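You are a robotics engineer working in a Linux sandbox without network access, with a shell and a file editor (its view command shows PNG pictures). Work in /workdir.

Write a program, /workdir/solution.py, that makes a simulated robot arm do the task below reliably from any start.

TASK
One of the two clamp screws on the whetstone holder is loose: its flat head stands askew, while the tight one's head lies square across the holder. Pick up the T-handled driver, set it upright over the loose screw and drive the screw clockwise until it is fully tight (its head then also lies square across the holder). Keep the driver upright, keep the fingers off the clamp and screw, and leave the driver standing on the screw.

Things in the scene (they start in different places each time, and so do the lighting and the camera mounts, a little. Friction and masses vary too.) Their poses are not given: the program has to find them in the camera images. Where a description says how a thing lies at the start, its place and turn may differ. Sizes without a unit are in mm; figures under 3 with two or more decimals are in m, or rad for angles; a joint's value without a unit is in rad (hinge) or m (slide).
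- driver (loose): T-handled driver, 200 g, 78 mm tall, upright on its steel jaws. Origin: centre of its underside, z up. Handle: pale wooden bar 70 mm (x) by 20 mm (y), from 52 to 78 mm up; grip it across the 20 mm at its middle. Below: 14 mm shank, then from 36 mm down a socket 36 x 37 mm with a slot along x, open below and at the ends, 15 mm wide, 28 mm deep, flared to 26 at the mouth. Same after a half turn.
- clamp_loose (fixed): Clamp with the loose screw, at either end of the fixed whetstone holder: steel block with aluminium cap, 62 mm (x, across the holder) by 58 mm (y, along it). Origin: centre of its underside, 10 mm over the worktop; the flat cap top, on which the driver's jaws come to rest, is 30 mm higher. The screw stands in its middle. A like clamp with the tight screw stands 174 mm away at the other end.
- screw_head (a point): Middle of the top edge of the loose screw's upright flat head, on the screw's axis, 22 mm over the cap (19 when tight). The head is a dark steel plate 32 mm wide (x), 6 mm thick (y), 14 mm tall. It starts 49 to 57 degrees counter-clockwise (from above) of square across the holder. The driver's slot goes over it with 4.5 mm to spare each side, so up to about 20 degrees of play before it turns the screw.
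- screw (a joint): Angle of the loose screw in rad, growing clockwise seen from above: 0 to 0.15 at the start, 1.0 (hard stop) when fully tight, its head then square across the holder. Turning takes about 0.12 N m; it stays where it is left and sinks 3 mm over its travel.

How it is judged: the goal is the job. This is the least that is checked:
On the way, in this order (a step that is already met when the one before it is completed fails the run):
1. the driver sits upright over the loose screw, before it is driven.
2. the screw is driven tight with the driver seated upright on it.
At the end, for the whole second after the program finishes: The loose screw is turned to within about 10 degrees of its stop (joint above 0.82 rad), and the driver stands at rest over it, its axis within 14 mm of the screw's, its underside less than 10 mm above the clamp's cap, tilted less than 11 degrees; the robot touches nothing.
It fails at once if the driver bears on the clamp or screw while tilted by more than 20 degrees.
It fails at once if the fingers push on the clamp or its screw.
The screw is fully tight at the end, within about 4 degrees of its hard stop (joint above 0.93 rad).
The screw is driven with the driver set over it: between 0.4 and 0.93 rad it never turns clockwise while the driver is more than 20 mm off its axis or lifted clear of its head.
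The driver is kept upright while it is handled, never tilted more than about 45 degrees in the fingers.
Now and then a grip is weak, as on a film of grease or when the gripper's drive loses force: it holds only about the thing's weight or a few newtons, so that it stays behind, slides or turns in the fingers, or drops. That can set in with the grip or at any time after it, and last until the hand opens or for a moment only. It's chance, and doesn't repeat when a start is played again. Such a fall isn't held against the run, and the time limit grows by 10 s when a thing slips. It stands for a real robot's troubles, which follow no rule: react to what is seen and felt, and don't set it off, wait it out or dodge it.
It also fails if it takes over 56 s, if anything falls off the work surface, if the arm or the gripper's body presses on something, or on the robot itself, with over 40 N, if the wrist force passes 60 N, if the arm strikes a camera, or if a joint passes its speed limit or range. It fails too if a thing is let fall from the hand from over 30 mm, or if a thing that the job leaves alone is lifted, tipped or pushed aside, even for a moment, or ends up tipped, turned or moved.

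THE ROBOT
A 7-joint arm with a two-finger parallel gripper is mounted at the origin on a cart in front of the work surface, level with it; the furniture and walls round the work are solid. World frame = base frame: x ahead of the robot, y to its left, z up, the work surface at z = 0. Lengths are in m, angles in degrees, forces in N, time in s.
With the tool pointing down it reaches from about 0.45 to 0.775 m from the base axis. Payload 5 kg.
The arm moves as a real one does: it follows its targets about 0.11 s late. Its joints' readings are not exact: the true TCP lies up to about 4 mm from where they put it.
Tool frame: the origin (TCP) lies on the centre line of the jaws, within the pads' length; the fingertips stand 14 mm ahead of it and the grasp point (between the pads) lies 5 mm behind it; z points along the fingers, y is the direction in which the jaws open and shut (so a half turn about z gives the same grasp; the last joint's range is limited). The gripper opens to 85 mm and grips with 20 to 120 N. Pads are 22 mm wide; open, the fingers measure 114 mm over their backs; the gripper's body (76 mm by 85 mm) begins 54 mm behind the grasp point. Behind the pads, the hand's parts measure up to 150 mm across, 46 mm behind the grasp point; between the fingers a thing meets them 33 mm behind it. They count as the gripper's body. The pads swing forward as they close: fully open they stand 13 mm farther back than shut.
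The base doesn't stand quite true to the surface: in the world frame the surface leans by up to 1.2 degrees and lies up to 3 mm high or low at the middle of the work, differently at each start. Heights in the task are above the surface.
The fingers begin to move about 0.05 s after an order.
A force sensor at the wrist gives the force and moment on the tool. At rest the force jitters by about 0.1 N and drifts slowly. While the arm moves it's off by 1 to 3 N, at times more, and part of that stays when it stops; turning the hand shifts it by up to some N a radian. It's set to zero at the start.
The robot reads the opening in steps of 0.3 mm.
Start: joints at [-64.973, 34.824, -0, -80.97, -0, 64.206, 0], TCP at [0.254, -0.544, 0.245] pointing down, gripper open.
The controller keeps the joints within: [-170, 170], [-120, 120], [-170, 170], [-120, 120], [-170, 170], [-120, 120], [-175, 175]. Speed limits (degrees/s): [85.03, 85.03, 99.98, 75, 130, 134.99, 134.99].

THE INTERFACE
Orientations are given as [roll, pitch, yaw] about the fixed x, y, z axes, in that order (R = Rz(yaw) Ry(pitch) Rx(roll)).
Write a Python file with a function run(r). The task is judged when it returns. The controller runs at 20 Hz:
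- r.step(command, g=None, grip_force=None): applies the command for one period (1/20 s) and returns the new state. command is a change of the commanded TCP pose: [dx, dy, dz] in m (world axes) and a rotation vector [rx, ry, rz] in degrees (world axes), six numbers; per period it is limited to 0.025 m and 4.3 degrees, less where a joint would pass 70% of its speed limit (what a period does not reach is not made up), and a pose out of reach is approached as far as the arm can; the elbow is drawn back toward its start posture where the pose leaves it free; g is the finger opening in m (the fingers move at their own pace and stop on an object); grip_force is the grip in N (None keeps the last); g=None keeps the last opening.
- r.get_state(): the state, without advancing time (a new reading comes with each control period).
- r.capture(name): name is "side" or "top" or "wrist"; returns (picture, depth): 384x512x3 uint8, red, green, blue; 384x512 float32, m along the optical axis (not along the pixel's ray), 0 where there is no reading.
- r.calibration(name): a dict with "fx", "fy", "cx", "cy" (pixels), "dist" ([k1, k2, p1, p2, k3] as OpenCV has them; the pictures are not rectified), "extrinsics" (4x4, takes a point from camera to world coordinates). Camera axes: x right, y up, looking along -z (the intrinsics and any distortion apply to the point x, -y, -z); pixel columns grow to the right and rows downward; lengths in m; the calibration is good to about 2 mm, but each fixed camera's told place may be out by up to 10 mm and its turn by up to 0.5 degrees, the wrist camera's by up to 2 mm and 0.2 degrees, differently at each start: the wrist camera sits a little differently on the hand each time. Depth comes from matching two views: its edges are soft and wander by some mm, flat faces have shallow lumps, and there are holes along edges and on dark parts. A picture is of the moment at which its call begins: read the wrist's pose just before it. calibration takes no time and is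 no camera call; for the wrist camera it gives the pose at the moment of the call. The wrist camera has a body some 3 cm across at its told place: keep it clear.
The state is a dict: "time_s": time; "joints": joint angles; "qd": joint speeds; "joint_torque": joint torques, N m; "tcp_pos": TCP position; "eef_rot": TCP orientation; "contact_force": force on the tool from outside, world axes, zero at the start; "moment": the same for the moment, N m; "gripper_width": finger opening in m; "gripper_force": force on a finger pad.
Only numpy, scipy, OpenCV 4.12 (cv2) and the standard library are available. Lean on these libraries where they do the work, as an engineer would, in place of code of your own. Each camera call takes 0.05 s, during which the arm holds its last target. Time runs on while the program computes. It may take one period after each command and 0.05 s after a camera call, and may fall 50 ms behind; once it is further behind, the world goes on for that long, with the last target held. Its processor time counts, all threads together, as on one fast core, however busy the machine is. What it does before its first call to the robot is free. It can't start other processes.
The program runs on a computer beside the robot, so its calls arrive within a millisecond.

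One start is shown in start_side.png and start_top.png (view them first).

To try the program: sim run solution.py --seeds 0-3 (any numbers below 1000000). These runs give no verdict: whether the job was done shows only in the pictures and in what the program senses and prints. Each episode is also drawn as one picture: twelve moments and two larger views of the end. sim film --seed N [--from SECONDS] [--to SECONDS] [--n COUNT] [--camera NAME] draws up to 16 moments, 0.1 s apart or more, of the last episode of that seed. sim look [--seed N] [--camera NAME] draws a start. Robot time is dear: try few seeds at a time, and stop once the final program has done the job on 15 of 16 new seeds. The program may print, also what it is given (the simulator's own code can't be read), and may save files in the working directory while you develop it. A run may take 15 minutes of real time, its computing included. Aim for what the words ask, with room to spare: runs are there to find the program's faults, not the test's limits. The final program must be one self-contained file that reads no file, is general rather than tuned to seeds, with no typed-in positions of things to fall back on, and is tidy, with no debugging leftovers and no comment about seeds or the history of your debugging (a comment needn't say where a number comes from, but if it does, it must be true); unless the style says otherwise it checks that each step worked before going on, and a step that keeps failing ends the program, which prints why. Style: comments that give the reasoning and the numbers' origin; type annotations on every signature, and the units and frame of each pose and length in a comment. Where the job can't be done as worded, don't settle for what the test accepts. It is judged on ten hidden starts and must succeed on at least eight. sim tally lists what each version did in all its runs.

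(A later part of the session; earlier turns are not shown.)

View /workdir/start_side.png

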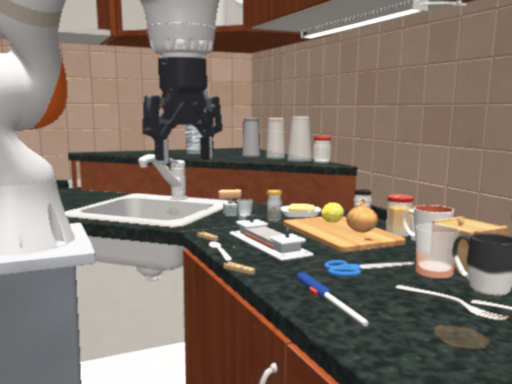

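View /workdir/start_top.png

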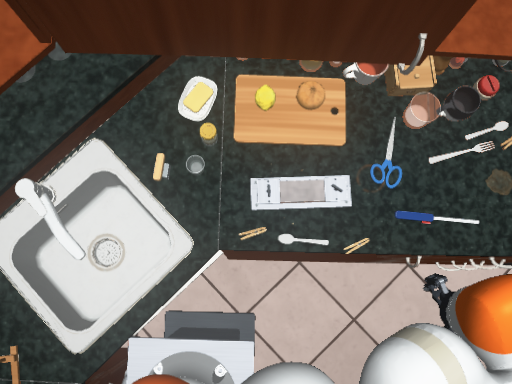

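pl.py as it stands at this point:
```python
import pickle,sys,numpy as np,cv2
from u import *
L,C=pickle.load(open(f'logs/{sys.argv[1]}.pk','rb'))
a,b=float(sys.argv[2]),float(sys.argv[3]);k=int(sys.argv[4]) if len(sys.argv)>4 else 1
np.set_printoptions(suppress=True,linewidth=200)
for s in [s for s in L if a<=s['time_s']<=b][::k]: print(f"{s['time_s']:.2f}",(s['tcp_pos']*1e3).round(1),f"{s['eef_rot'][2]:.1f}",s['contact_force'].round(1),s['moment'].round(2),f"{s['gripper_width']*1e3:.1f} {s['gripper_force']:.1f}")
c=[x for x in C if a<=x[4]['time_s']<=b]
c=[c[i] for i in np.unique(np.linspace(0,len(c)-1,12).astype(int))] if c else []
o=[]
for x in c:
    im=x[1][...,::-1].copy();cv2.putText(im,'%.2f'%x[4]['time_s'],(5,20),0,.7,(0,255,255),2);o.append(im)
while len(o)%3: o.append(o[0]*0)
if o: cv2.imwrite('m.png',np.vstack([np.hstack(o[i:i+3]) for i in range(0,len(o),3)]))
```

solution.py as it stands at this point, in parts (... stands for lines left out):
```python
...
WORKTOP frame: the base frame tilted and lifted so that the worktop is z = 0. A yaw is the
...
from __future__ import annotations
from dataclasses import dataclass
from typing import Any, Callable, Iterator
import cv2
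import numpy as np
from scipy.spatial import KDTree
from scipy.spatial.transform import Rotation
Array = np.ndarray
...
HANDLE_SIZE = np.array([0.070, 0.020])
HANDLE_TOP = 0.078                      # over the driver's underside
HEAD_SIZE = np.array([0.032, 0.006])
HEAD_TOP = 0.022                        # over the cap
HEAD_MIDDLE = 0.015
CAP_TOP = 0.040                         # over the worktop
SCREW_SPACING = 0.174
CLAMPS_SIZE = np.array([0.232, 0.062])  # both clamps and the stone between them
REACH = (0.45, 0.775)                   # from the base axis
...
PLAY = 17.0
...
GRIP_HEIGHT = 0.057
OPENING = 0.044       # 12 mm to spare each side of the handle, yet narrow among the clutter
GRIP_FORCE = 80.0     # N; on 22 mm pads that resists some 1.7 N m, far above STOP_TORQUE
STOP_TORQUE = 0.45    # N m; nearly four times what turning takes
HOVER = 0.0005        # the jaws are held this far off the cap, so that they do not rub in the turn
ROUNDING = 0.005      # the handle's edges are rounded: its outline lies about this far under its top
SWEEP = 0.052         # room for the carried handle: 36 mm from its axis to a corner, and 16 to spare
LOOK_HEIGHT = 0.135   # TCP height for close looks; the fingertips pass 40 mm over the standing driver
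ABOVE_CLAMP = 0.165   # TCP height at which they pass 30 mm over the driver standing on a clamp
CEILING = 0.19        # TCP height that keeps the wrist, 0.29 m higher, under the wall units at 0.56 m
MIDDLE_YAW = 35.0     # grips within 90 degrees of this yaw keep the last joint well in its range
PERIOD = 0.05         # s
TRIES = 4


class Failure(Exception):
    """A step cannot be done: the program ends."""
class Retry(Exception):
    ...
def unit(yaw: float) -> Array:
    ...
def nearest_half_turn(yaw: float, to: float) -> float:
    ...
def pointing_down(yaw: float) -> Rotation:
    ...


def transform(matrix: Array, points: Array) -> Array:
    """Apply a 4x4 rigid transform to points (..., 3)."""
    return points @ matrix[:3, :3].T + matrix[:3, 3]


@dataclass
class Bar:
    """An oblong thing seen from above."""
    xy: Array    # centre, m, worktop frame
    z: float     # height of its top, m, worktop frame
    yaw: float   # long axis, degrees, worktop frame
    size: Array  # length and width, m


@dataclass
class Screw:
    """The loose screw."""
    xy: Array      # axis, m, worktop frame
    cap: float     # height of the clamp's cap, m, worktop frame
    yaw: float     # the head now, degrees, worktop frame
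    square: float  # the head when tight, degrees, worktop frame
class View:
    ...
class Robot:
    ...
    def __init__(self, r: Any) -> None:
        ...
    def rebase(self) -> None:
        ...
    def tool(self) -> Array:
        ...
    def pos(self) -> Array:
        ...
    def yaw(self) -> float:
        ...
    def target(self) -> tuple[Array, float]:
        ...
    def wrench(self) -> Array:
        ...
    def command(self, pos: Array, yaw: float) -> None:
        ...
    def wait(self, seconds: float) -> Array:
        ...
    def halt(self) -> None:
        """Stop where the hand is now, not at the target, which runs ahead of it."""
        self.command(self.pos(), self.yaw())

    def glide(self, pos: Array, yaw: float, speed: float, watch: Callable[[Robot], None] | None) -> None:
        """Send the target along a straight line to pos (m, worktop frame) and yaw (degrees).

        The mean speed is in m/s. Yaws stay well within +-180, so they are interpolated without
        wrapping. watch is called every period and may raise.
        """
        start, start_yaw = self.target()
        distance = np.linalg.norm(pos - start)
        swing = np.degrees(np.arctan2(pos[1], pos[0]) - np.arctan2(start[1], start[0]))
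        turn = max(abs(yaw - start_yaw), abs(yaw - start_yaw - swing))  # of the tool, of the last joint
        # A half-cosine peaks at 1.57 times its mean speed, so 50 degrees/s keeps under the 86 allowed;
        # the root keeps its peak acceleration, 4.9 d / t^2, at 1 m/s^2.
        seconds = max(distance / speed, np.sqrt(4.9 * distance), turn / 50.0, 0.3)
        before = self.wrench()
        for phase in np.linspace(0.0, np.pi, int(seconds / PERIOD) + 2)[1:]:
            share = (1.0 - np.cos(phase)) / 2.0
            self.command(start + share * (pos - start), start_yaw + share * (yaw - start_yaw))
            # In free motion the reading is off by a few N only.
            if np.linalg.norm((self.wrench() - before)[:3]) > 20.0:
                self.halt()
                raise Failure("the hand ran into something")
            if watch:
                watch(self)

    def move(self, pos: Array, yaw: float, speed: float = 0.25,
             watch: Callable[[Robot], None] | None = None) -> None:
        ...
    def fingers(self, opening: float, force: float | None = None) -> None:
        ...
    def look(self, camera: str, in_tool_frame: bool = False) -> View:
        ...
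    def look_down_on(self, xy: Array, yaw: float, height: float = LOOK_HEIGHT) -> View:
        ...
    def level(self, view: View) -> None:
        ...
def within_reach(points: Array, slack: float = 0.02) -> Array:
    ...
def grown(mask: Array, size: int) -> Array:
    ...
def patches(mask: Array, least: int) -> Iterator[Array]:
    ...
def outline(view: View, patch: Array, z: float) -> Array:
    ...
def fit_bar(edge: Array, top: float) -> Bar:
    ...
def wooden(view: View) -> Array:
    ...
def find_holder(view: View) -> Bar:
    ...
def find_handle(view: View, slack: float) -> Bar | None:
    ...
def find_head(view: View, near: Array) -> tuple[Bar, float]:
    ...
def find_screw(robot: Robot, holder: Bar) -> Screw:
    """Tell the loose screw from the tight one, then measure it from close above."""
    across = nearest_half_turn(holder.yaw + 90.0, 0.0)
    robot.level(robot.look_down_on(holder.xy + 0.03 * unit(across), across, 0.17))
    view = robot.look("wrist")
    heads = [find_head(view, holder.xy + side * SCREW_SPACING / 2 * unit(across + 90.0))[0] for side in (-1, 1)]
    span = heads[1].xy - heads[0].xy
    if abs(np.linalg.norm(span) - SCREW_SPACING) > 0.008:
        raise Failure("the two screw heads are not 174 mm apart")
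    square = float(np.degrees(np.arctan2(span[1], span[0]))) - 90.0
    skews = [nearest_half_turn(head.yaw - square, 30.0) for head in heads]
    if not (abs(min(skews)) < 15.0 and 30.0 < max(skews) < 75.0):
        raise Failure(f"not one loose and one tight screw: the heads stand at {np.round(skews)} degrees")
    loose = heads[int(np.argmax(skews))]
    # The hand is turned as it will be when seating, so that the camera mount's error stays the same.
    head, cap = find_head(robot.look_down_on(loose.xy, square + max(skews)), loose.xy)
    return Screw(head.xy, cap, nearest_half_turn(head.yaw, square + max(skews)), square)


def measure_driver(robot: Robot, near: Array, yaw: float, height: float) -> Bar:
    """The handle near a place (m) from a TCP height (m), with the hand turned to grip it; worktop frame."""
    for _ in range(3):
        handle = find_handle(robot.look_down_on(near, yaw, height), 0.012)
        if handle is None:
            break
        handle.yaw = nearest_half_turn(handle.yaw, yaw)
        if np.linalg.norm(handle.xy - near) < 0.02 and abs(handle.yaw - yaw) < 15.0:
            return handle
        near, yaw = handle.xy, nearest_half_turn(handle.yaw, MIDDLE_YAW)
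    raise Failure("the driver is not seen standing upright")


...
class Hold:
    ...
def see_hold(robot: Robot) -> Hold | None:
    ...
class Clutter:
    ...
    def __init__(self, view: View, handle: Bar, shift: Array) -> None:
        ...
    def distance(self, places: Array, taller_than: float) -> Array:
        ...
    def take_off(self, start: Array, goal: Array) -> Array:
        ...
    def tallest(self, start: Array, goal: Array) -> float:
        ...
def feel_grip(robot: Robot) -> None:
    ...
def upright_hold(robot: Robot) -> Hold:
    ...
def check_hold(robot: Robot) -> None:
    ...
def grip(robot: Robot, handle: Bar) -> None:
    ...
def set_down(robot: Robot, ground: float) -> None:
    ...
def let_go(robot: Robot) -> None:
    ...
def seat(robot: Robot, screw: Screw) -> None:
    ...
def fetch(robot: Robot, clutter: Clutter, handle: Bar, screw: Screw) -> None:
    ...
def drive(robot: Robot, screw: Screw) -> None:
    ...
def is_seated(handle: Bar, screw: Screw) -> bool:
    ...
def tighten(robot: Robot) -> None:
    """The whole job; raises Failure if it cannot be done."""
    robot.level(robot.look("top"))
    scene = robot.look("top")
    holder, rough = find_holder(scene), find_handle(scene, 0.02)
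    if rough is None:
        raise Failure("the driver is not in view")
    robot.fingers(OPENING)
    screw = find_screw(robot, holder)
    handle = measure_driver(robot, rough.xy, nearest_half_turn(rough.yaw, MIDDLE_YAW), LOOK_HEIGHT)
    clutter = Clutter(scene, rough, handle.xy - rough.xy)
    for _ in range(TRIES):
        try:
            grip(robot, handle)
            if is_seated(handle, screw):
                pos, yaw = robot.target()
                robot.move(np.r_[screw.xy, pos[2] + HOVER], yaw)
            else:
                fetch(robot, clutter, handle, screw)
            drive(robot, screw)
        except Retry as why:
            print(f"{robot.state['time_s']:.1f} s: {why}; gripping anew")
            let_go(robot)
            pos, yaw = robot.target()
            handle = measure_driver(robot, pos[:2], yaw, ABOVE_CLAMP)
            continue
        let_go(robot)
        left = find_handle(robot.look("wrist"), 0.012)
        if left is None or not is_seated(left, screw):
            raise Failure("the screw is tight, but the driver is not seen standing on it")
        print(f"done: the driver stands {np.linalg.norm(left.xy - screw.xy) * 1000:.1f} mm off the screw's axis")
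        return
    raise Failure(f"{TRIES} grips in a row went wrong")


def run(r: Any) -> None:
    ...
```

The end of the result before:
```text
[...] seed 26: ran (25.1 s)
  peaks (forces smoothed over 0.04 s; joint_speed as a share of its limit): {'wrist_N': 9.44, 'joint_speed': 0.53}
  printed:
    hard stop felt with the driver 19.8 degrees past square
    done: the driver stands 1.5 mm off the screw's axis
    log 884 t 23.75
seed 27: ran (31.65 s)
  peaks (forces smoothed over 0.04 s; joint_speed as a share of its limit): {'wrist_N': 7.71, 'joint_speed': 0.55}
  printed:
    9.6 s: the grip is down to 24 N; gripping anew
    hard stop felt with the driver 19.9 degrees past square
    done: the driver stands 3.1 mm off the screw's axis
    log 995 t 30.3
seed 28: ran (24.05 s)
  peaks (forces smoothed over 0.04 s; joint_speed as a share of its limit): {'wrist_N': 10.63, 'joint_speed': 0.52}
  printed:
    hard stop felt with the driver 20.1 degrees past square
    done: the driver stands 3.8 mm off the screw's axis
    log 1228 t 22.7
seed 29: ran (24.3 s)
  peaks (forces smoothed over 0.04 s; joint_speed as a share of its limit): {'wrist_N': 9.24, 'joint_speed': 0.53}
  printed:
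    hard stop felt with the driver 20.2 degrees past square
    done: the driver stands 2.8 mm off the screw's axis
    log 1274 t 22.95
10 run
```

```bash
cd /workdir; cat > inj.txt <<'E'

MODE='@M@'
_find_screw=find_screw
G={}
def find_screw(robot,holder):
    G['s']=_find_screw(robot,holder);G['r']=robot;return G['s']
_cmd=Robot.command
def command(self,pos,yaw):
    _cmd(self,pos,yaw)
    if 's' not in G or G.get('done') or self.state['gripper_force']<40: return
    s=G['s'];p=self.pos();d=np.linalg.norm(p[:2]-s.xy)
    G.setdefault('p0',p)
    hit={'low':np.linalg.norm((p-G['p0'])[:2])>.07,'lift':p[2]>.115,'cross':p[2]>.12 and d<.05,'over':d<.003 and p[2]<.13,'turn':d<.005 and self.yaw()<s.square+10}[MODE]
    if hit: G['done']=1;print('inject',MODE,self.state['time_s']);self.state=self.r.step(np.zeros(6),g=.0235)
Robot.command=command
_t=tighten
def tighten(robot):
    _t(robot);s=G['s']
    p,y=robot.target();h=measure_driver(robot,s.xy,y,ABOVE_CLAMP);grip(robot,h);p,y=robot.target()
    robot.move(p+[0,0,.04],y,.05)
    for k in range(1):
        hd,_=find_head(robot.look_down_on(s.xy,y,.145),s.xy);print('HEAD off square',round(nearest_half_turn(hd.yaw-s.square,0),1),'start',round(s.yaw-s.square,1))
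E
i=30; for m in low lift cross over turn; do (cat solution.py; sed s/@M@/$m/ inj.txt; cat wrap.txt) > inj.py; sim run inj.py --seeds $i; i=$((i+1)); done
```

```text
seed 30: ran (39.2 s)
  peaks (forces smoothed over 0.04 s; joint_speed as a share of its limit): {'wrist_N': 10.79, 'joint_speed': 0.53}
  printed:
    inject low 11.25
    12.4 s: the fingers stand 23.2 mm apart; gripping anew
    hard stop felt with the driver 20.0 degrees past square
    done: the driver stands 1.1 mm off the screw's axis
    HEAD off square 0.1 start 52.2
    log 2087 t 37.85
seed 30 drawn, picture: /workdir/pics/film_41_30.png
1 run
seed 31: ran (22.9 s)
  peaks (forces smoothed over 0.04 s; joint_speed as a share of its limit): {'wrist_N': 7.65, 'joint_speed': 0.54}
  printed:
    11.0 s: the grip is down to 29 N; gripping anew
    inject lift 19.25
    19.5 s: the fingers stand 23.2 mm apart; gripping anew
    stopped: the driver is not seen standing upright
    log 2422 t 21.55
seed 31 drawn, picture: /workdir/pics/film_42_31.png
1 run
seed 32: ran (39.7 s)
  peaks (forces smoothed over 0.04 s; joint_speed as a share of its limit): {'wrist_N': 6.07, 'joint_speed': 0.53}
  printed:
    10.2 s: the grip is down to 24 N; gripping anew
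    inject cross 20.9
    21.5 s: the handle is not between the fingers; gripping anew
    hard stop felt with the driver 19.6 degrees past square
    done: the driver stands 1.4 mm off the screw's axis
    HEAD off square -0.1 start 52.8
    log 3050 t 38.35
seed 32 drawn, picture: /workdir/pics/film_43_32.png
1 run
seed 33: ran (37.5 s)
  peaks (forces smoothed over 0.04 s; joint_speed as a share of its limit): {'wrist_N': 7.66, 'joint_speed': 0.46}
  printed:
    inject over 12.85
    14.3 s: the fingers stand 23.5 mm apart; gripping anew
    19.4 s: the grip is down to 12 N; gripping anew
    hard stop felt with the driver 19.8 degrees past square
    done: the driver stands 3.6 mm off the screw's axis
    HEAD off square -0.0 start 56.7
    log 3632 t 36.15
seed 33 drawn, picture: /workdir/pics/film_44_33.png
1 run
seed 34: ran (33.8 s)
  peaks (forces smoothed over 0.04 s; joint_speed as a share of its limit): {'wrist_N': 7.31, 'joint_speed': 0.51}
  printed:
    inject turn 16.85
    17.5 s: the fingers stand 23.2 mm apart; gripping anew
    hard stop felt with the driver 20.5 degrees past square
    done: the driver stands 1.3 mm off the screw's axis
    HEAD off square -0.3 start 51.5
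    log 4105 t 32.45
seed 34 drawn, picture: /workdir/pics/film_45_34.png
1 run
```

```bash
cd /workdir; python3 pl.py 2422 9.4 11 1;  python3 pl.py 2422 18.6 22 2; sim film --seed 31 --from 19 --to 20.5 --n 8 --camera wrist
```

View /workdir/pics/film_42_31.png

```text
9.40 [544.7   9.6  72.7] 105.3 [-1.4 -0.9 -1.8] [ 0.03  0.04 -0.02] 18.9 78.0
9.45 [546.2   6.1  72.7] 104.1 [-1.2 -0.9 -2.5] [ 0.02  0.04 -0.02] 18.9 78.0
9.50 [547.8   2.1  72.7] 102.8 [-1.3 -0.9 -2.5] [ 0.02  0.04 -0.02] 18.9 78.0
9.55 [549.7  -2.1  72.8] 101.4 [-0.9 -1.1 -1.9] [ 0.01  0.04 -0.03] 18.9 78.0
9.60 [551.6  -6.7  72.8] 100.0 [-1.9 -0.4 -2.2] [ 0.02  0.04 -0.02] 18.9 78.0
9.65 [553.6 -11.6  72.9] 98.4 [-2.1 -0.1 -1.8] [ 0.02  0.05 -0.02] 18.9 78.1
9.70 [555.8 -16.8  72.9] 96.7 [-2.3 -0.3 -2.8] [ 0.01  0.03 -0.02] 19.8 28.5
9.75 [557.9 -21.8  72.9] 95.1 [ 1.1 -6.7 -2.5] [-0.34 -0.14 -0.05] 19.8 19.7
9.80 [557.8 -21.8  72.9] 95.3 [-0.7 -4.3 -2.3] [-0.21  0.01 -0.03] 18.9 80.6
9.85 [556.6 -18.8  72.8] 96.1 [-1.5  0.9 -2.2] [ 0.13  0.09 -0.  ] 18.9 80.6
9.95 [555.8 -16.9  72.8] 96.6 [-1.4 -0.9 -2.3] [ 0.02  0.05 -0.02] 18.9 80.6
10.00 [555.8 -16.8  72.8] 96.7 [-1.2 -1.1 -2.3] [ 0.    0.04 -0.02] 18.9 80.6
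10.05 [555.8 -16.8  72.9] 96.7 [-1.3 -1.1 -2.1] [ 0.    0.03 -0.02] 18.9 80.6
10.10 [555.8 -16.7  72.8] 96.7 [-1.4 -1.  -2. ] [ 0.    0.03 -0.02] 18.9 80.6
10.15 [555.8 -16.7  72.6] 96.7 [-1.3 -1.1 -1.7] [-0.    0.03 -0.02] 18.9 80.6
10.20 [555.8 -16.7  72. ] 96.7 [-1.6 -1.  -2.2] [ 0.    0.03 -0.02] 18.9 80.6
10.25 [555.8 -16.7  71.3] 96.7 [-1.5 -0.7 -2.2] [-0.01  0.03 -0.02] 18.9 80.6
10.30 [555.9 -16.7  70.6] 96.7 [-1.4 -0.9 -2.1] [-0.    0.04 -0.02] 18.9 80.6
10.35 [555.8 -16.7  69.8] 96.7 [-1.6 -0.9 -2. ] [-0.    0.03 -0.02] 18.9 80.6
10.40 [555.9 -16.7  69.1] 96.7 [-1.5 -1.  -2.1] [-0.    0.03 -0.02] 18.9 80.6
10.45 [555.9 -16.7  68.3] 96.7 [-1.  -1.1 -1.9] [-0.    0.03 -0.02] 18.9 80.6
10.50 [555.9 -16.7  67.6] 96.7 [-1.  -1.2 -2.1] [-0.    0.04 -0.02] 18.9 80.6
10.55 [555.9 -16.7  66.8] 96.7 [-1.4 -1.1 -2.2] [-0.    0.03 -0.02] 18.9 80.6
10.60 [555.9 -16.7  66. ] 96.7 [-1.5 -0.9 -2.2] [-0.    0.03 -0.02] 18.9 80.6
10.65 [556.  -16.7  65.3] 96.7 [-1.4 -1.1 -2.5] [-0.    0.03 -0.02] 18.9 80.6
10.70 [556.  -16.7  64.8] 96.7 [-1.3 -1.2 -2.4] [-0.    0.03 -0.02] 18.9 80.6
10.75 [555.9 -16.7  64.4] 96.7 [-1.1 -0.9 -2.4] [ 0.    0.04 -0.02] 18.9 80.6
10.80 [556.  -16.7  64.1] 96.7 [-2.3 -1.5  2.7] [-0.11  0.19 -0.02] 18.9 81.3
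10.85 [556.  -16.7  64. ] 96.7 [-4.1 -2.   9.8] [-0.09  0.65 -0.01] 18.9 82.6
10.90 [556.  -16.7  64.2] 96.7 [-1.4 -0.9 -1.7] [ 0.03  0.04 -0.02] 18.9 81.3
10.95 [556.  -16.7  64.3] 96.7 [-1.2 -0.9 -2.1] [-0.    0.03 -0.03] 18.9 81.2
11.00 [556.  -16.7  64.4] 96.7 [-1.4 -1.1 -2. ] [-0.    0.04 -0.02] 18.9 81.2
18.60 [ 607.1 -133.3   73.8] 48.3 [-1.4 -0.3 -2.1] [ 0.    0.03 -0.01] 18.9 78.0
18.75 [ 607.1 -133.3   74.1] 48.2 [-1.4 -0.1 -2.9] [ 0.    0.03 -0.01] 18.9 78.0
18.85 [ 606.9 -133.3   77.1] 48.2 [-1.4 -0.8 -3.4] [-0.01  0.04 -0.01] 18.9 78.0
18.95 [ 606.8 -133.3   84.5] 48.2 [-1.6 -0.2 -3. ] [-0.    0.03 -0.  ] 18.9 78.0
19.05 [ 606.6 -133.3   95.4] 48.2 [-0.9 -1.5 -3.2] [ 0.    0.03 -0.01] 18.9 78.0
19.15 [ 606.4 -133.4  108.3] 48.2 [-1.6 -1.8 -2.2] [-0.    0.03 -0.01] 18.9 78.0
19.25 [ 606.2 -133.4  121. ] 48.3 [-1.4 -1.3 -1.8] [ 0.01  0.03 -0.  ] 18.9 78.0
19.35 [ 606.2 -133.4  130.3] 48.2 [-0.9 -0.6  0.3] [-0.01  0.02 -0.  ] 23.2 0.0
19.45 [ 606.4 -133.5  133. ] 48.2 [-1.6 -0.4  1. ] [-0.01  0.02 -0.01] 23.5 0.0
19.60 [ 606.2 -133.4  130.4] 48.3 [-1.5 -0.5 -0.2] [-0.01  0.04  0.  ] 23.5 0.0
19.70 [ 606.2 -133.4  130.3] 48.2 [-1.4 -0.5 -0. ] [-0.01  0.03 -0.01] 36.7 0.0
19.80 [ 606.2 -133.3  130.3] 48.3 [-1.5 -0.5  0. ] [-0.    0.04 -0.01] 43.9 0.0
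19.90 [ 606.2 -133.4  130.3] 48.3 [-1.5 -0.6 -0.1] [-0.    0.04 -0.  ] 43.9 0.0
20.00 [ 606.2 -133.4  130.3] 48.3 [-1.4 -0.5 -0.6] [-0.01  0.03 -0.01] 43.9 0.0
20.10 [ 606.  -133.3  132.5] 48.3 [-1.5 -0.6 -1.9] [-0.    0.03 -0.  ] 43.9 0.0
20.20 [ 605.9 -133.3  140.8] 48.3 [-1.8 -1.1 -0.8] [-0.01  0.04 -0.01] 43.9 0.0
20.30 [ 605.7 -133.4  152.9] 48.3 [-1.9 -0.1  1.1] [-0.01  0.04 -0.  ] 43.9 0.0
20.40 [ 605.7 -133.4  163.4] 48.2 [-1.2  0.   2.2] [-0.    0.04 -0.01] 43.9 0.0
20.50 [ 605.6 -133.5  168. ] 48.3 [-1.5 -0.6  1.2] [-0.01  0.03 -0.01] 43.9 0.0
20.60 [ 605.5 -133.4  168.5] 48.3 [-1.5 -0.3  0.1] [-0.    0.03 -0.01] 43.9 0.0
20.70 [ 605.4 -133.4  168.5] 48.3 [-1.2 -0.1  0. ] [ 0.01  0.02 -0.01] 43.9 0.0
20.80 [ 604.2 -135.2  168.5] 48.3 [-1.2  0.6 -0. ] [ 0.07 -0.02 -0.01] 43.9 0.0
20.90 [ 599.  -142.8  168.3] 48.3 [-1.   1.8 -0.4] [ 0.06 -0.01 -0.01] 43.9 0.0
21.00 [ 590.1 -155.9  168.1] 48.3 [-1.   0.7 -1.1] [ 0.03  0.02 -0.01] 43.9 0.0
21.10 [ 579.6 -171.5  167.9] 48.3 [-1.3  1.1 -0.6] [-0.02  0.04 -0.01] 43.9 0.0
21.20 [ 569.6 -186.2  167.7] 48.2 [-1.8 -1.4 -0.9] [-0.06  0.07 -0.01] 43.9 0.0
21.30 [ 562.6 -196.3  167.6] 48.2 [-2.2 -2.2  0. ] [-0.08  0.09 -0.01] 43.9 0.0
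21.40 [ 559.9 -200.4  167.6] 48.2 [-1.8 -0.7  0.1] [-0.04  0.06 -0.01] 43.9 0.0
21.50 [ 559.6 -200.7  167.5] 48.2 [-1.5 -0.4  0. ] [-0.01  0.04 -0.01] 43.9 0.0
picture: /workdir/pics/part_0_31.png
```

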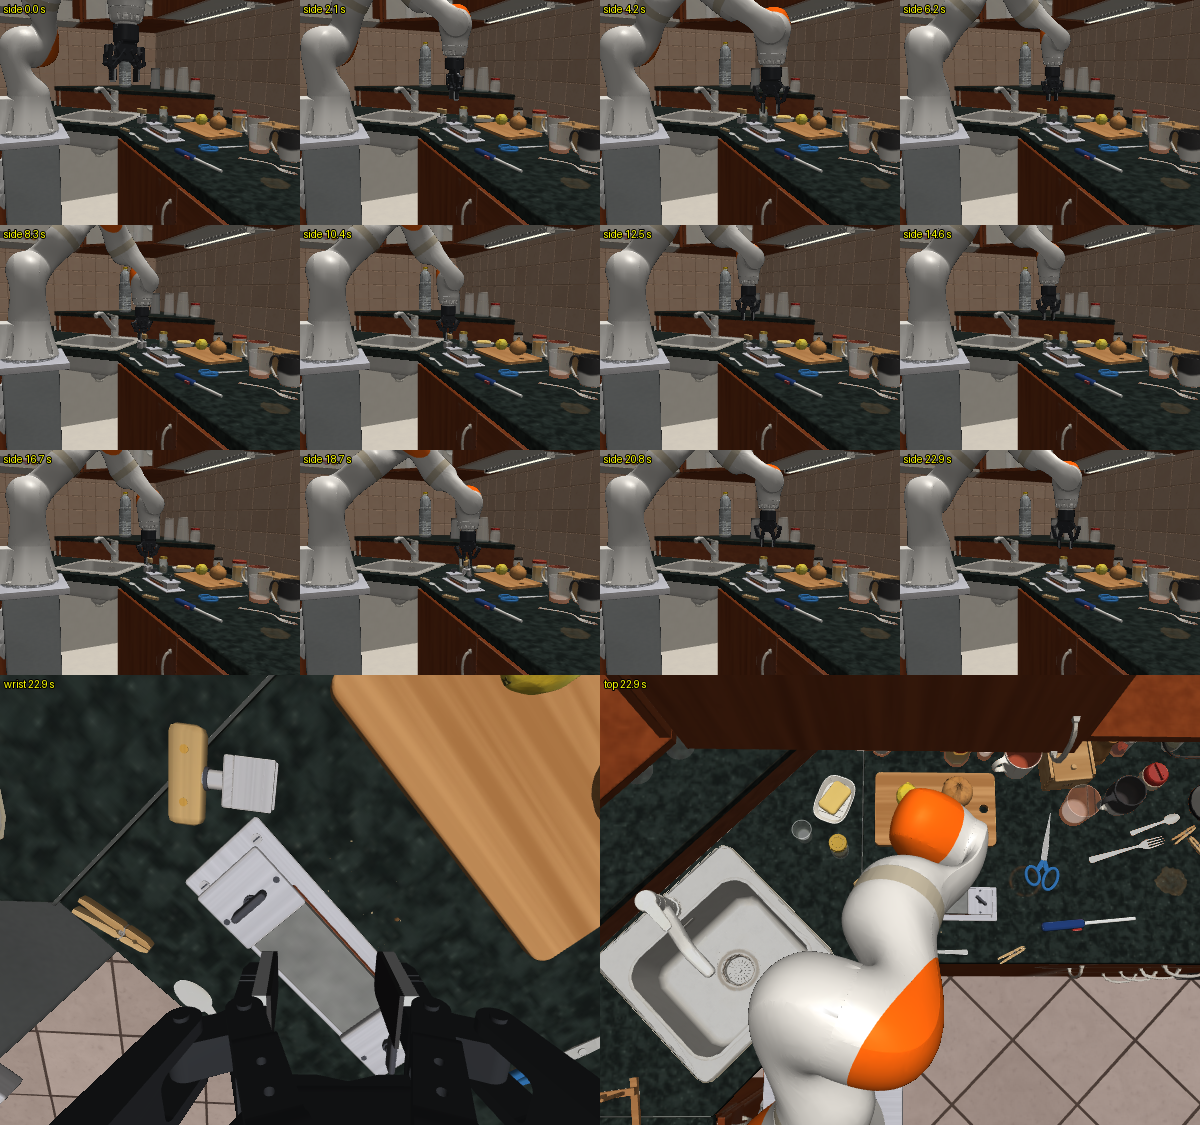

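```bash
cd /workdir; python3 - <<'E'
s=open('solution.py').read()
def rep(a,b):
    global s
    assert s.count(a)==1,a
    s=s.replace(a,b)
rep('''        """Stop where the hand is now, not at the target, which runs ahead of it."""
        self.command(self.pos(), self.yaw())
''','''        """Stop short of the target, which runs ahead of the hand: half way, so as not to jerk back."""
        pos, yaw = self.target()
        self.command((self.pos() + pos) / 2, (self.yaw() + yaw) / 2)
''')
rep("""                self.halt()
""","""                self.command(self.pos(), self.yaw())
""")
i=s.index("def measure_driver");j=s.index("@dataclass\nclass Hold")
s=s[:i]+'''def measure_driver(robot: Robot, places: list[Array], yaw: float, height: float) -> Bar:
    """The handle, sought at each place (m) in turn from a tool yaw (degrees) and TCP height (m).

    The last look is from straight above, with the hand turned to grip. All in the worktop frame.
    """
    for near in places:
        for _ in range(3):
            handle = find_handle(robot.look_down_on(near, yaw, height), 0.012)
            if handle is None:
                break
            handle.yaw = nearest_half_turn(handle.yaw, yaw)
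            if np.linalg.norm(handle.xy - near) < 0.02 and abs(handle.yaw - yaw) < 15.0:
                return handle
            near, yaw = handle.xy, nearest_half_turn(handle.yaw, MIDDLE_YAW)
    # One that lies on its side cannot be picked up without being tilted in the fingers.
    raise Failure("the driver is not seen standing upright")


'''+s[j:]
rep("measure_driver(robot, rough.xy,","measure_driver(robot, [rough.xy],")
rep("measure_driver(robot, pos[:2], yaw, ABOVE_CLAMP)","measure_driver(robot, [pos[:2], (pos[:2] + handle.xy) / 2], yaw, ABOVE_CLAMP)")
rep("    clutter = Clutter(","    # The top picture keeps its own fit of the worktop, which cancels that camera's error in height.\n    clutter = Clutter(")
rep("""    robot.level(robot.look_down_on(holder.xy + 0.03""","""    # 30 mm past the holder's middle and 0.17 m up, both clamps are in view and clear of the fingers.
    robot.level(robot.look_down_on(holder.xy + 0.03""")
rep("MIDDLE_YAW = 35.0 ","MIDDLE_YAW = 35.0 ")
open('solution.py','w').write(s)
E
cat solution.py; python3 -m pyflakes solution.py; awk 'length>112' solution.py
```

```text
"""Tighten the loose clamp screw of the whetstone holder with the T-handled driver.

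Plan: the top camera finds holder and driver roughly; the wrist camera measures them from
straight above; the driver is gripped, carried, lowered over the head by feel and turned until
the wrist feels the hard stop. Outlines come from the colour picture (sharp), heights from depth.

Unless a comment says otherwise, lengths are in m, angles in degrees, and places are in the
WORKTOP frame: the base frame tilted and lifted so that the worktop is z = 0. A yaw is the
direction of an x axis (tool, handle, screw head), counter-clockwise from above.
"""
from __future__ import annotations

from dataclasses import dataclass
from typing import Any, Callable, Iterator

import cv2
import numpy as np
from scipy.spatial import KDTree
from scipy.spatial.transform import Rotation

Array = np.ndarray

# Sizes from the task description (m).
HANDLE_SIZE = np.array([0.070, 0.020])
HANDLE_TOP = 0.078                      # over the driver's underside
HEAD_SIZE = np.array([0.032, 0.006])
HEAD_TOP = 0.022                        # over the cap
HEAD_MIDDLE = 0.015
CAP_TOP = 0.040                         # over the worktop
SCREW_SPACING = 0.174
CLAMPS_SIZE = np.array([0.232, 0.062])  # both clamps and the stone between them
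REACH = (0.45, 0.775)                   # from the base axis

# The 32 x 6 mm head jams in the 15 mm slot where 32 sin a + 6 cos a = 15, at a = 17 degrees.
PLAY = 17.0

# TCP height over the driver's underside: the pads then cover the whole handle (52 to 78 mm) and
# the fingertips, 14 mm lower, stay 7 mm over the socket.
GRIP_HEIGHT = 0.057
OPENING = 0.044       # 12 mm to spare each side of the handle, yet narrow among the clutter
GRIP_FORCE = 80.0     # N; on 22 mm pads that resists some 1.7 N m, far above STOP_TORQUE
STOP_TORQUE = 0.45    # N m; nearly four times what turning takes
HOVER = 0.0005        # the jaws are held this far off the cap, so that they do not rub in the turn
ROUNDING = 0.005      # the handle's edges are rounded: its outline lies about this far under its top
SWEEP = 0.052         # room for the carried handle: 36 mm from its axis to a corner, and 16 to spare
LOOK_HEIGHT = 0.135   # TCP height for close looks; the fingertips pass 40 mm over the standing driver
ABOVE_CLAMP = 0.165   # TCP height at which they pass 30 mm over the driver standing on a clamp
CEILING = 0.19        # TCP height that keeps the wrist, 0.29 m higher, under the wall units at 0.56 m
MIDDLE_YAW = 35.0     # grips within 90 degrees of this yaw keep the last joint well in its range
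PERIOD = 0.05         # s
TRIES = 4


class Failure(Exception):
    """A step cannot be done: the program ends."""


class Retry(Exception):
    """A step went wrong in a way that a fresh grip can mend."""


# ---------------------------------------------------------------------------- geometry

def unit(yaw: float) -> Array:
    """Horizontal unit vector (x, y) for a yaw in degrees."""
    return np.array([np.cos(np.radians(yaw)), np.sin(np.radians(yaw))])


def nearest_half_turn(yaw: float, to: float) -> float:
    """The yaw, give or take half turns, that lies nearest another (degrees)."""
    return to + (yaw - to + 90.0) % 180.0 - 90.0


def pointing_down(yaw: float) -> Rotation:
    """Tool orientation with the fingers square to the worktop (yaw in degrees)."""
    return Rotation.from_euler("xyz", [180.0, 0.0, yaw], degrees=True)


def transform(matrix: Array, points: Array) -> Array:
    """Apply a 4x4 rigid transform to points (..., 3)."""
    return points @ matrix[:3, :3].T + matrix[:3, 3]


@dataclass
class Bar:
    """An oblong thing seen from above."""
    xy: Array    # centre, m, worktop frame
    z: float     # height of its top, m, worktop frame
    yaw: float   # long axis, degrees, worktop frame
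    size: Array  # length and width, m


@dataclass
class Screw:
    """The loose screw."""
    xy: Array      # axis, m, worktop frame
    cap: float     # height of the clamp's cap, m, worktop frame
    yaw: float     # the head now, degrees, worktop frame
    square: float  # the head when tight, degrees, worktop frame


# ---------------------------------------------------------------------------- the robot

@dataclass
class View:
    """One picture with its geometry, all in one frame (m)."""
    rgb: Array     # 384 x 512 x 3
    valid: Array   # where depth has a reading
    points: Array  # the point seen at each pixel
    rays: Array    # the direction of each pixel
    eye: Array     # the camera's place


class Robot:
    """The arm and cameras, spoken to in the worktop frame."""

    def __init__(self, r: Any) -> None:
        self.r = r
        self.state = r.get_state()
        self.frame = np.eye(4)  # worktop frame -> base frame
        self.rays: dict[str, Array] = {}
        self.rebase()

    def rebase(self) -> None:
        """Take the arm's present pose as its target (true when it stands free and at rest)."""
        self.target_pos = self.state["tcp_pos"].copy()                                  # m, base frame
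        self.target_rot = Rotation.from_euler("xyz", self.state["eef_rot"], degrees=True)  # base frame

    def tool(self) -> Array:
        """Measured tool pose: 4x4, tool frame -> worktop frame, m."""
        pose = np.eye(4)
        pose[:3, :3] = Rotation.from_euler("xyz", self.state["eef_rot"], degrees=True).as_matrix()
        pose[:3, 3] = self.state["tcp_pos"]
        return np.linalg.inv(self.frame) @ pose

    def pos(self) -> Array:
        """Measured TCP position, m, worktop frame."""
        return self.tool()[:3, 3]

    def yaw(self) -> float:
        """Measured tool yaw, degrees, worktop frame."""
        tool = self.tool()
        return float(np.degrees(np.arctan2(tool[1, 0], tool[0, 0])))

    def target(self) -> tuple[Array, float]:
        """Commanded TCP position (m) and yaw (degrees), worktop frame."""
        x_axis = self.frame[:3, :3].T @ self.target_rot.apply([1.0, 0.0, 0.0])
        return (transform(np.linalg.inv(self.frame), self.target_pos),
                float(np.degrees(np.arctan2(x_axis[1], x_axis[0]))))

    def wrench(self) -> Array:
        """Force (N) and moment (N m) on the tool; base axes, within 1.2 degrees of the worktop's."""
        return np.r_[self.state["contact_force"], self.state["moment"]]

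    def command(self, pos: Array, yaw: float) -> None:
        """Aim for one period at a TCP position (m) and yaw (degrees), worktop frame."""
        new_pos = transform(self.frame, pos)
        new_rot = Rotation.from_matrix(self.frame[:3, :3]) * pointing_down(yaw)
        turn = (new_rot * self.target_rot.inv()).as_rotvec(degrees=True)
        self.state = self.r.step(np.r_[new_pos - self.target_pos, turn])
        self.target_pos, self.target_rot = new_pos, new_rot

    def wait(self, seconds: float) -> Array:
        """Hold the target; returns the mean wrench (N, N m) over that time."""
        readings = []
        for _ in range(round(seconds / PERIOD)):
            self.state = self.r.step(np.zeros(6))
            readings.append(self.wrench())
        return np.mean(readings, axis=0)

    def halt(self) -> None:
        """Stop short of the target, which runs ahead of the hand: half way, so as not to jerk back."""
        pos, yaw = self.target()
        self.command((self.pos() + pos) / 2, (self.yaw() + yaw) / 2)

    def glide(self, pos: Array, yaw: float, speed: float, watch: Callable[[Robot], None] | None) -> None:
        """Send the target along a straight line to pos (m, worktop frame) and yaw (degrees).

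        The mean speed is in m/s. Yaws stay well within +-180, so they are interpolated without
        wrapping. watch is called every period and may raise.
        """
        start, start_yaw = self.target()
        distance = np.linalg.norm(pos - start)
        swing = np.degrees(np.arctan2(pos[1], pos[0]) - np.arctan2(start[1], start[0]))
        turn = max(abs(yaw - start_yaw), abs(yaw - start_yaw - swing))  # of the tool, of the last joint
        # A half-cosine peaks at 1.57 times its mean speed, so 50 degrees/s keeps under the 86 allowed;
        # the root keeps its peak acceleration, 4.9 d / t^2, at 1 m/s^2.
        seconds = max(distance / speed, np.sqrt(4.9 * distance), turn / 50.0, 0.3)
        before = self.wrench()
        for phase in np.linspace(0.0, np.pi, int(seconds / PERIOD) + 2)[1:]:
            share = (1.0 - np.cos(phase)) / 2.0
            self.command(start + share * (pos - start), start_yaw + share * (yaw - start_yaw))
            # In free motion the reading is off by a few N only.
            if np.linalg.norm((self.wrench() - before)[:3]) > 20.0:
                self.command(self.pos(), self.yaw())
                raise Failure("the hand ran into something")
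            if watch:
                watch(self)

    def move(self, pos: Array, yaw: float, speed: float = 0.25,
             watch: Callable[[Robot], None] | None = None) -> None:
        """Glide (m, degrees, m/s; worktop frame), come to rest and check that the arm is there."""
        for _ in range(3):
            self.glide(pos, yaw, speed, watch)
            self.wait(0.25)
            if np.linalg.norm(self.pos() - pos) < 0.002 and abs(self.yaw() - yaw) < 1.0:
                return
            self.wait(0.3)
            self.rebase()  # the controller drops what a period does not reach
        raise Failure(f"the arm does not reach {pos.round(3)}")

    def fingers(self, opening: float, force: float | None = None) -> None:
        """Order an opening (m) and a grip (N), and wait until the fingers stand still."""
        widths = []
        for _ in range(40):
            self.state = self.r.step(np.zeros(6), g=opening, grip_force=force)
            widths.append(self.state["gripper_width"])
            if len(widths) > 5 and np.ptp(widths[-4:]) < 0.0005:
                return

    def look(self, camera: str, in_tool_frame: bool = False) -> View:
        """Take a picture; its geometry is in the worktop frame, or in the tool frame."""
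        self.state = self.r.get_state()
        cal = self.r.calibration(camera)
        pose = np.linalg.inv(self.frame) @ cal["extrinsics"]
        if in_tool_frame:
            pose = np.linalg.inv(self.tool()) @ pose
        rgb, depth = self.r.capture(camera)
        if camera not in self.rays:
            matrix = np.array([[cal["fx"], 0, cal["cx"]], [0, cal["fy"], cal["cy"]], [0, 0, 1]])
            pixels = np.indices(depth.shape)[::-1].reshape(2, -1).T.astype(np.float64)
            xy = cv2.undistortPoints(pixels[:, None], matrix, np.asarray(cal["dist"])).reshape(*depth.shape, 2)
            self.rays[camera] = np.dstack([xy[..., 0], -xy[..., 1], -np.ones(depth.shape)])
        rays = self.rays[camera] @ pose[:3, :3].T
        return View(rgb, depth > 0, pose[:3, 3] + rays * depth[..., None], rays, pose[:3, 3])

    def look_down_on(self, xy: Array, yaw: float, height: float = LOOK_HEIGHT) -> View:
        """Wrist picture from straight above xy (m), at a tool yaw (degrees) and TCP height (m).

        From there an error in a thing's height does not shift its outline.
        """
        self.state = self.r.get_state()
        eye = np.linalg.inv(self.frame @ self.tool()) @ self.r.calibration("wrist")["extrinsics"][:, 3]
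        stand = xy - pointing_down(yaw).apply(eye[:3])[:2]
        radius = np.linalg.norm(stand)
        self.move(np.r_[stand * np.clip(radius, *REACH) / radius, height], yaw)
        return self.look("wrist")

    def level(self, view: View) -> None:
        """Fit the worktop in a view (worktop frame) and correct the frame to it."""
        points = view.points[view.valid][::11]
        points = points[within_reach(points) & (points[:, 0] > 0) & (np.abs(points[:, 2]) < 0.03)]
        if len(points) < 500:
            raise Failure("the worktop is not in view")
        terms = np.c_[points[:, :2], np.ones(len(points))]
        plane = np.array([0.0, 0.0, np.median(points[:, 2])])
        for band in (0.012, 0.008, 0.005, 0.003, 0.003):  # m; narrowing sheds the clutter
            near = np.abs(terms @ plane - points[:, 2]) < band
            plane = np.linalg.lstsq(terms[near], points[near, 2], rcond=None)[0]
        correction = np.eye(4)
        correction[:3, :3] = Rotation.from_rotvec([plane[1], -plane[0], 0.0]).as_matrix()
        correction[2, 3] = plane[2]
        self.frame = self.frame @ correction


# ---------------------------------------------------------------------------- seeing

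def within_reach(points: Array, slack: float = 0.02) -> Array:
    """Which points (m, worktop frame) are in reach; the usual slack (m) allows for the top camera's error."""
    radius = np.linalg.norm(points[..., :2], axis=-1)
    return (radius > REACH[0] - slack) & (radius < REACH[1] + slack)


def grown(mask: Array, size: int) -> Array:
    """A mask dilated by a square of so many pixels."""
    return cv2.dilate(mask.astype(np.uint8), np.ones((size, size))) > 0


def patches(mask: Array, least: int) -> Iterator[Array]:
    """The connected parts of a mask that have at least so many pixels."""
    count, labels, stats, _ = cv2.connectedComponentsWithStats(mask.astype(np.uint8))
    for label in range(1, count):
        if stats[label, cv2.CC_STAT_AREA] >= least:
            yield labels == label


def outline(view: View, patch: Array, z: float) -> Array:
    """A patch's outline (n x 2, m) cast along the pixels' rays onto the plane at z (m), view's frame."""
    contours, _ = cv2.findContours(patch.astype(np.uint8), cv2.RETR_EXTERNAL, cv2.CHAIN_APPROX_NONE)
    column, row = max(contours, key=len)[:, 0].T
    rays = view.rays[row, column]
    return view.eye[:2] + rays[:, :2] * ((z - view.eye[2]) / rays[:, 2:])


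def fit_bar(edge: Array, top: float) -> Bar:
    """The rectangle with the same moments as an outline (m, worktop frame); top is its height (m)."""
    m = cv2.moments((edge * 1000.0).astype(np.float32)[:, None])
    area = max(m["m00"], 1e-9)
    spread, axes = np.linalg.eigh(np.array([[m["mu20"], m["mu11"]], [m["mu11"], m["mu02"]]]) / area)
    return Bar(np.array([m["m10"], m["m01"]]) / area / 1000.0, top,
               float(np.degrees(np.arctan2(axes[1, 1], axes[0, 1]))),
               np.sqrt(12.0 * np.abs(spread[::-1])) / 1000.0)


def wooden(view: View) -> Array:
    """Bright pixels much redder than blue: wood, but neither steel nor the dark worktop."""
    red, blue = view.rgb[..., 0].astype(np.float32), view.rgb[..., 2]
    return (red > 95) & (blue < 0.8 * red)


def find_holder(view: View) -> Bar:
    """The two clamps and the stone: a colourless block of known size, 20 to 70 mm high."""
    height = view.points[..., 2]
    grey = cv2.cvtColor(view.rgb, cv2.COLOR_RGB2HSV)[..., 1] < 70
    bars = [fit_bar(outline(view, patch, CAP_TOP), CAP_TOP)
            for patch in patches(view.valid & grey & (height > 0.02) & (height < 0.07), 500)]
    bars = [b for b in bars if within_reach(b.xy) and np.all(np.abs(b.size - CLAMPS_SIZE) < 0.035)]
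< truncated lines 318-358 >
...ddle and 0.17 m up, both clamps are in view and clear of the fingers.
    robot.level(robot.look_down_on(holder.xy + 0.03 * unit(across), across, 0.17))
    view = robot.look("wrist")
    heads = [find_head(view, holder.xy + side * SCREW_SPACING / 2 * unit(across + 90.0))[0] for side in (-1, 1)]
    span = heads[1].xy - heads[0].xy
    if abs(np.linalg.norm(span) - SCREW_SPACING) > 0.008:
        raise Failure("the two screw heads are not 174 mm apart")
    square = float(np.degrees(np.arctan2(span[1], span[0]))) - 90.0
    skews = [nearest_half_turn(head.yaw - square, 30.0) for head in heads]
    if not (abs(min(skews)) < 15.0 and 30.0 < max(skews) < 75.0):
        raise Failure(f"not one loose and one tight screw: the heads stand at {np.round(skews)} degrees")
    loose = heads[int(np.argmax(skews))]
    # The hand is turned as it will be when seating, so that the camera mount's error stays the same.
    head, cap = find_head(robot.look_down_on(loose.xy, square + max(skews)), loose.xy)
    return Screw(head.xy, cap, nearest_half_turn(head.yaw, square + max(skews)), square)


def measure_driver(robot: Robot, places: list[Array], yaw: float, height: float) -> Bar:
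    """The handle, sought at each place (m) in turn from a tool yaw (degrees) and TCP height (m).

    The last look is from straight above, with the hand turned to grip. All in the worktop frame.
    """
    for near in places:
        for _ in range(3):
            handle = find_handle(robot.look_down_on(near, yaw, height), 0.012)
            if handle is None:
                break
            handle.yaw = nearest_half_turn(handle.yaw, yaw)
            if np.linalg.norm(handle.xy - near) < 0.02 and abs(handle.yaw - yaw) < 15.0:
                return handle
            near, yaw = handle.xy, nearest_half_turn(handle.yaw, MIDDLE_YAW)
    # One that lies on its side cannot be picked up without being tilted in the fingers.
    raise Failure("the driver is not seen standing upright")


@dataclass
class Hold:
    """How the driver hangs in the fingers."""
    end: float    # x of the handle's end on the camera's side, m, tool frame
    side: float   # y of the handle's centre line, m, tool frame
    hang: float   # z of the driver's underside, m, tool frame (so: how far under the TCP)
    tilt: float   # about the tool's y axis, degrees


def see_hold(robot: Robot) -> Hold | None:
    """Measure the half of the handle that sticks out toward the wrist camera; None if it is gone."""
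    view = robot.look("wrist", in_tool_frame=True)
    x, y, z = np.moveaxis(view.points, -1, 0)
    wood = wooden(view)
    # Between the fingers: no lower than their tips, 14 mm ahead of the TCP.
    held = wood & view.valid & (np.abs(y) < 0.012) & (np.abs(x) < 0.06) & (z > -0.04) & (z < 0.014)
    ridge = held & (np.abs(y) < 0.005) & (x > -0.015) & (x < 0.026)
    if ridge.sum() < 150:
        return None
    slope, top = np.polyfit(x[ridge], z[ridge], 1)
    upper = held & (z < top + slope * x + 0.008)
    edge = outline(view, wood & grown(held, 7), top + ROUNDING)
    flanks = edge[(edge[:, 0] > 0.013) & (edge[:, 0] < 0.022), 1]  # just clear of the 22 mm pads
    if len(flanks) < 6:
        return None
    return Hold(float(np.percentile(x[upper], 99.5)), float(flanks.min() + flanks.max()) / 2,
                float(top) + HANDLE_TOP, float(np.degrees(np.arctan(slope))))


class Clutter:
    """What lies on the worktop besides the driver, to choose the way by."""

    def __init__(self, view: View, handle: Bar, shift: Array) -> None:
        """view and handle are the top camera's; shift (m, worktop frame) takes out its error."""
        height = np.where(view.valid, view.points[..., 2], 0.0)
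        grey = cv2.cvtColor(view.rgb, cv2.COLOR_RGB2GRAY)
        # Cutlery and pegs are too flat for this camera's depth, but bright on the dark worktop.
        bare = np.median(grey[view.valid & (np.abs(height) < 0.004)])
        thing = (np.abs(height) > 0.012) | (grey > 2.0 * bare + 10.0)
        thing = cv2.morphologyEx(thing.astype(np.uint8), cv2.MORPH_OPEN, np.ones((2, 2))) > 0
        # Where the ground falls away, the worktop's edge is where the ray passes z = 0.
        rays, height = view.rays[thing], np.maximum(height[thing], 0.0)
        xy = view.eye[:2] + rays[:, :2] * ((height - view.eye[2]) / rays[:, 2])[:, None]
        # The driver smears over some 45 mm round its axis; above 0.2 m are the arm and the wall units.
        keep = (np.linalg.norm(xy - handle.xy, axis=1) > 0.048) & (height < 0.2)
        self.xy, self.height = xy[keep] + shift, height[keep]  # m, worktop frame

    def distance(self, places: Array, taller_than: float) -> Array:
        """From places (..., 2) to the nearest thing of at least some height; m, worktop frame."""
        return KDTree(self.xy[self.height >= taller_than]).query(places, distance_upper_bound=0.1)[0]

    def take_off(self, start: Array, goal: Array) -> Array:
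        """The best place to which the driver can go low and straight (all m, worktop frame).

        Dropped from just over bare worktop it stays upright; dropped on the way over things it
        would topple, so that part of the way is made as short and as low as it can be.
        """
        steps = np.arange(-0.4, 0.41, 0.015)
        places = start + np.stack(np.meshgrid(steps, steps), axis=-1).reshape(-1, 2)
        places = places[within_reach(places, -0.005) & (np.linalg.norm(places - goal, axis=1)
                                                        < np.linalg.norm(start - goal))]
        places = np.vstack([start, places])
        low_way = np.linspace(start, places, 25, axis=1)
        # The socket reaches 26 mm from the axis; from 35 mm up, handle and fingers reach farther.
        room = np.minimum(self.distance(low_way, 0.0) - 0.04, self.distance(low_way, 0.035) - SWEEP)
        free = room.min(axis=1) >= 0.0
        free[0] = True
        places = places[free]
        high_way = np.linspace(places, goal, 25, axis=1)
        climbs = self.distance(high_way, CAP_TOP + HEAD_TOP).min(axis=1) < SWEEP
        cost = (np.linalg.norm(places - goal, axis=1) + 0.2 * np.linalg.norm(places - start, axis=1)
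                + 0.2 * climbs)
        return places[np.argmin(cost)]

    def tallest(self, start: Array, goal: Array) -> float:
        """Height of the tallest thing along a straight way (all m, worktop frame)."""
        aside = KDTree(np.linspace(start, goal, 50)).query(self.xy, distance_upper_bound=SWEEP)[0]
        return float(self.height[aside < SWEEP].max(initial=0.0))


# ---------------------------------------------------------------------------- the job

def feel_grip(robot: Robot) -> None:
    """Raise Retry if the fingers are empty, prised open or have lost their force."""
    if abs(robot.state["gripper_width"] - HANDLE_SIZE[1]) > 0.003:
        raise Retry(f"the fingers stand {robot.state['gripper_width'] * 1000:.1f} mm apart")
    if robot.state["gripper_force"] < GRIP_FORCE / 2:
        raise Retry(f"the grip is down to {robot.state['gripper_force']:.0f} N")


def upright_hold(robot: Robot) -> Hold:
    """The hold; raises Retry unless the driver hangs upright, on the tool's axis."""
    hold = see_hold(robot)
    if hold is None:
        raise Retry("the handle is not between the fingers")
    if abs(hold.end - HANDLE_SIZE[0] / 2) > 0.006 or abs(hold.tilt) > 5.0:
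        raise Retry("the driver has shifted in the fingers")
    return hold


def check_hold(robot: Robot) -> None:
    """Raise Retry unless the grip is firm and the driver hangs just as it was meant to."""
    feel_grip(robot)
    if upright_hold(robot).hang > GRIP_HEIGHT + 0.004:
        raise Retry("the driver has slid down in the fingers")


def grip(robot: Robot, handle: Bar) -> None:
    """Close the fingers on the middle of the handle."""
    robot.move(np.r_[handle.xy, robot.target()[0][2]], handle.yaw)
    robot.move(np.r_[handle.xy, handle.z - HANDLE_TOP + GRIP_HEIGHT], handle.yaw, 0.1)
    robot.fingers(0.0, GRIP_FORCE)
    check_hold(robot)


def set_down(robot: Robot, ground: float) -> None:
    """Lower the driver, if it is in the fingers, until it touches or is on the ground (m, worktop frame)."""
    robot.wait(0.1)
    hold = see_hold(robot)
    if hold is None:
        return
    free = robot.wait(0.15)
    pos, yaw = robot.target()
    floor = ground + hold.hang
    while pos[2] > floor - 0.003:
        # The arm is stiff and 0.11 s late, so it slows where the head may be met, and more near the ground.
        gap = pos[2] - floor
        pos[2] -= (0.06 if gap > 0.03 else 0.015 if gap > 0.002 else 0.005) * PERIOD
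        robot.command(pos, yaw)
        if (robot.wrench() - free)[2] > 4.0:
            robot.command(np.r_[pos[:2], robot.pos()[2] + HOVER], yaw)
            break
    robot.wait(0.15)


def let_go(robot: Robot) -> None:
    """Open the fingers and rise clear of the handle."""
    robot.fingers(OPENING)
    if robot.state["gripper_width"] < OPENING - 0.005:
        raise Failure("the fingers do not open")
    pos, yaw = robot.target()
    robot.move(np.r_[pos[:2], max(pos[2], ABOVE_CLAMP)], yaw, 0.1)


def seat(robot: Robot, screw: Screw) -> None:
    """From above the screw, lower the driver's slot over the head until its jaws are on the cap."""
    # With a weak grip or a driver slid straight down, the nearest safe place is the screw itself;
    # the check before turning then calls for a fresh grip.
    hold = upright_hold(robot)
    xy = screw.xy - pointing_down(screw.yaw).apply([0.0, hold.side, 0.0])[:2]
    robot.move(np.r_[xy, screw.cap + HEAD_TOP + 0.004 + hold.hang], screw.yaw, 0.1)
    set_down(robot, screw.cap)
    hold = see_hold(robot)
    if hold is not None and robot.pos()[2] - hold.hang > screw.cap + 0.004:
        raise Retry("the slot did not go over the head")


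def fetch(robot: Robot, clutter: Clutter, handle: Bar, screw: Screw) -> None:
    """Carry the gripped driver to the screw and seat it. On Retry it has been set down, or lost."""
    ground = handle.z - HANDLE_TOP  # more than zero if a slip has left it standing on the holder
    spot = clutter.take_off(handle.xy, screw.xy) if ground < 0.006 else handle.xy
    moves_low = bool(np.linalg.norm(spot - handle.xy) > 0.001)
    yaw = screw.yaw if moves_low else handle.yaw
    low = ground + GRIP_HEIGHT + 0.012
    # 20 mm of clearance lets the driver slide a little on the way without striking anything.
    high = max(clutter.tallest(spot, screw.xy), screw.cap + HEAD_TOP) + 0.02 + GRIP_HEIGHT
    legs = [(np.r_[handle.xy, low], handle.yaw), (np.r_[spot, low], yaw), (np.r_[spot, high], yaw)]
    try:
        for pos, leg_yaw in legs if moves_low else legs[::2]:
            robot.move(pos, leg_yaw, 0.09, watch=feel_grip)
            check_hold(robot)
    except Retry:
        robot.halt()
        set_down(robot, ground)
        raise
    # There is nowhere to stand the driver during the crossing, so that is not broken off.
    robot.move(np.r_[screw.xy, high], screw.yaw, 0.25)
    try:
        seat(robot, screw)
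    except Retry:
        hold = see_hold(robot)
        if hold is not None and robot.pos()[2] - hold.hang > screw.cap + 0.004:
            # Let go here, it would fall or topple off the head: take it back.
            high = min(high + hold.hang - GRIP_HEIGHT, CEILING)
            robot.move(np.r_[robot.target()[0][:2], high], screw.yaw, 0.1)
            robot.move(np.r_[spot, high], yaw)
            robot.move(np.r_[spot, ground + hold.hang + 0.015], yaw, 0.1)
            set_down(robot, ground)
        raise


def drive(robot: Robot, screw: Screw) -> None:
    """Turn the seated driver clockwise until the hard stop is felt where it is due, then unload it."""
    check_hold(robot)
    free = robot.wait(0.2)
    pos, yaw = robot.target()
    due = screw.square - PLAY
    try:
        while (load := robot.wrench() - free)[5] < STOP_TORQUE:
            if yaw < due - 12.0:
                raise Retry("no hard stop was felt")
            yaw -= (25.0 if yaw > due + 6.0 else 6.0) * PERIOD
            # Giving way to side loads (0.02 mm per N and period) centres the turn on the screw's axis.
            pos[:2] += np.clip(2e-5 * load[:2], -0.0002, 0.0002)
            robot.command(pos, yaw)
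            feel_grip(robot)
        stopped_at = robot.yaw()
    finally:
        # Turning back by half the play frees the jaws without moving the screw.
        robot.move(pos, robot.yaw() + PLAY / 2)
    # The hand winds up by a degree or two under STOP_TORQUE, so a true stop lies beyond the due yaw.
    if stopped_at > due + 1.0:
        raise Retry(f"the turn jammed {stopped_at - due:.0f} degrees early")
    print(f"hard stop felt with the driver {screw.square - stopped_at:.1f} degrees past square")


def is_seated(handle: Bar, screw: Screw) -> bool:
    """Whether the driver stands on the cap with the head in its slot."""
    return bool(np.linalg.norm(handle.xy - screw.xy) < 0.010 and abs(handle.z - HANDLE_TOP - screw.cap) < 0.005)


def tighten(robot: Robot) -> None:
    """The whole job; raises Failure if it cannot be done."""
    robot.level(robot.look("top"))
    scene = robot.look("top")
    holder, rough = find_holder(scene), find_handle(scene, 0.02)
    if rough is None:
        raise Failure("the driver is not in view")
    robot.fingers(OPENING)
    screw = find_screw(robot, holder)
    handle = measure_driver(robot, [rough.xy], nearest_half_turn(rough.yaw, MIDDLE_YAW), LOOK_HEIGHT)
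    # The top picture keeps its own fit of the worktop, which cancels that camera's error in height.
    clutter = Clutter(scene, rough, handle.xy - rough.xy)
    for _ in range(TRIES):
        try:
            grip(robot, handle)
            if is_seated(handle, screw):
                pos, yaw = robot.target()
                robot.move(np.r_[screw.xy, pos[2] + HOVER], yaw)
            else:
                fetch(robot, clutter, handle, screw)
            drive(robot, screw)
        except Retry as why:
            print(f"{robot.state['time_s']:.1f} s: {why}; gripping anew")
            let_go(robot)
            pos, yaw = robot.target()
            handle = measure_driver(robot, [pos[:2], (pos[:2] + handle.xy) / 2], yaw, ABOVE_CLAMP)
            continue
        let_go(robot)
        left = find_handle(robot.look("wrist"), 0.012)
        if left is None or not is_seated(left, screw):
            raise Failure("the screw is tight, but the driver is not seen standing on it")
        print(f"done: the driver stands {np.linalg.norm(left.xy - screw.xy) * 1000:.1f} mm off the screw's axis")
        return
    raise Failure(f"{TRIES} grips in a row went wrong")


def run(r: Any) -> None:
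    """Do the job, or print why it could not be done."""
    try:
        tighten(Robot(r))
    except Failure as why:
        print(f"stopped: {why}")
        print(f"done: the driver stands {np.linalg.norm(left.xy - screw.xy) * 1000:.1f} mm off the screw's axis")
```

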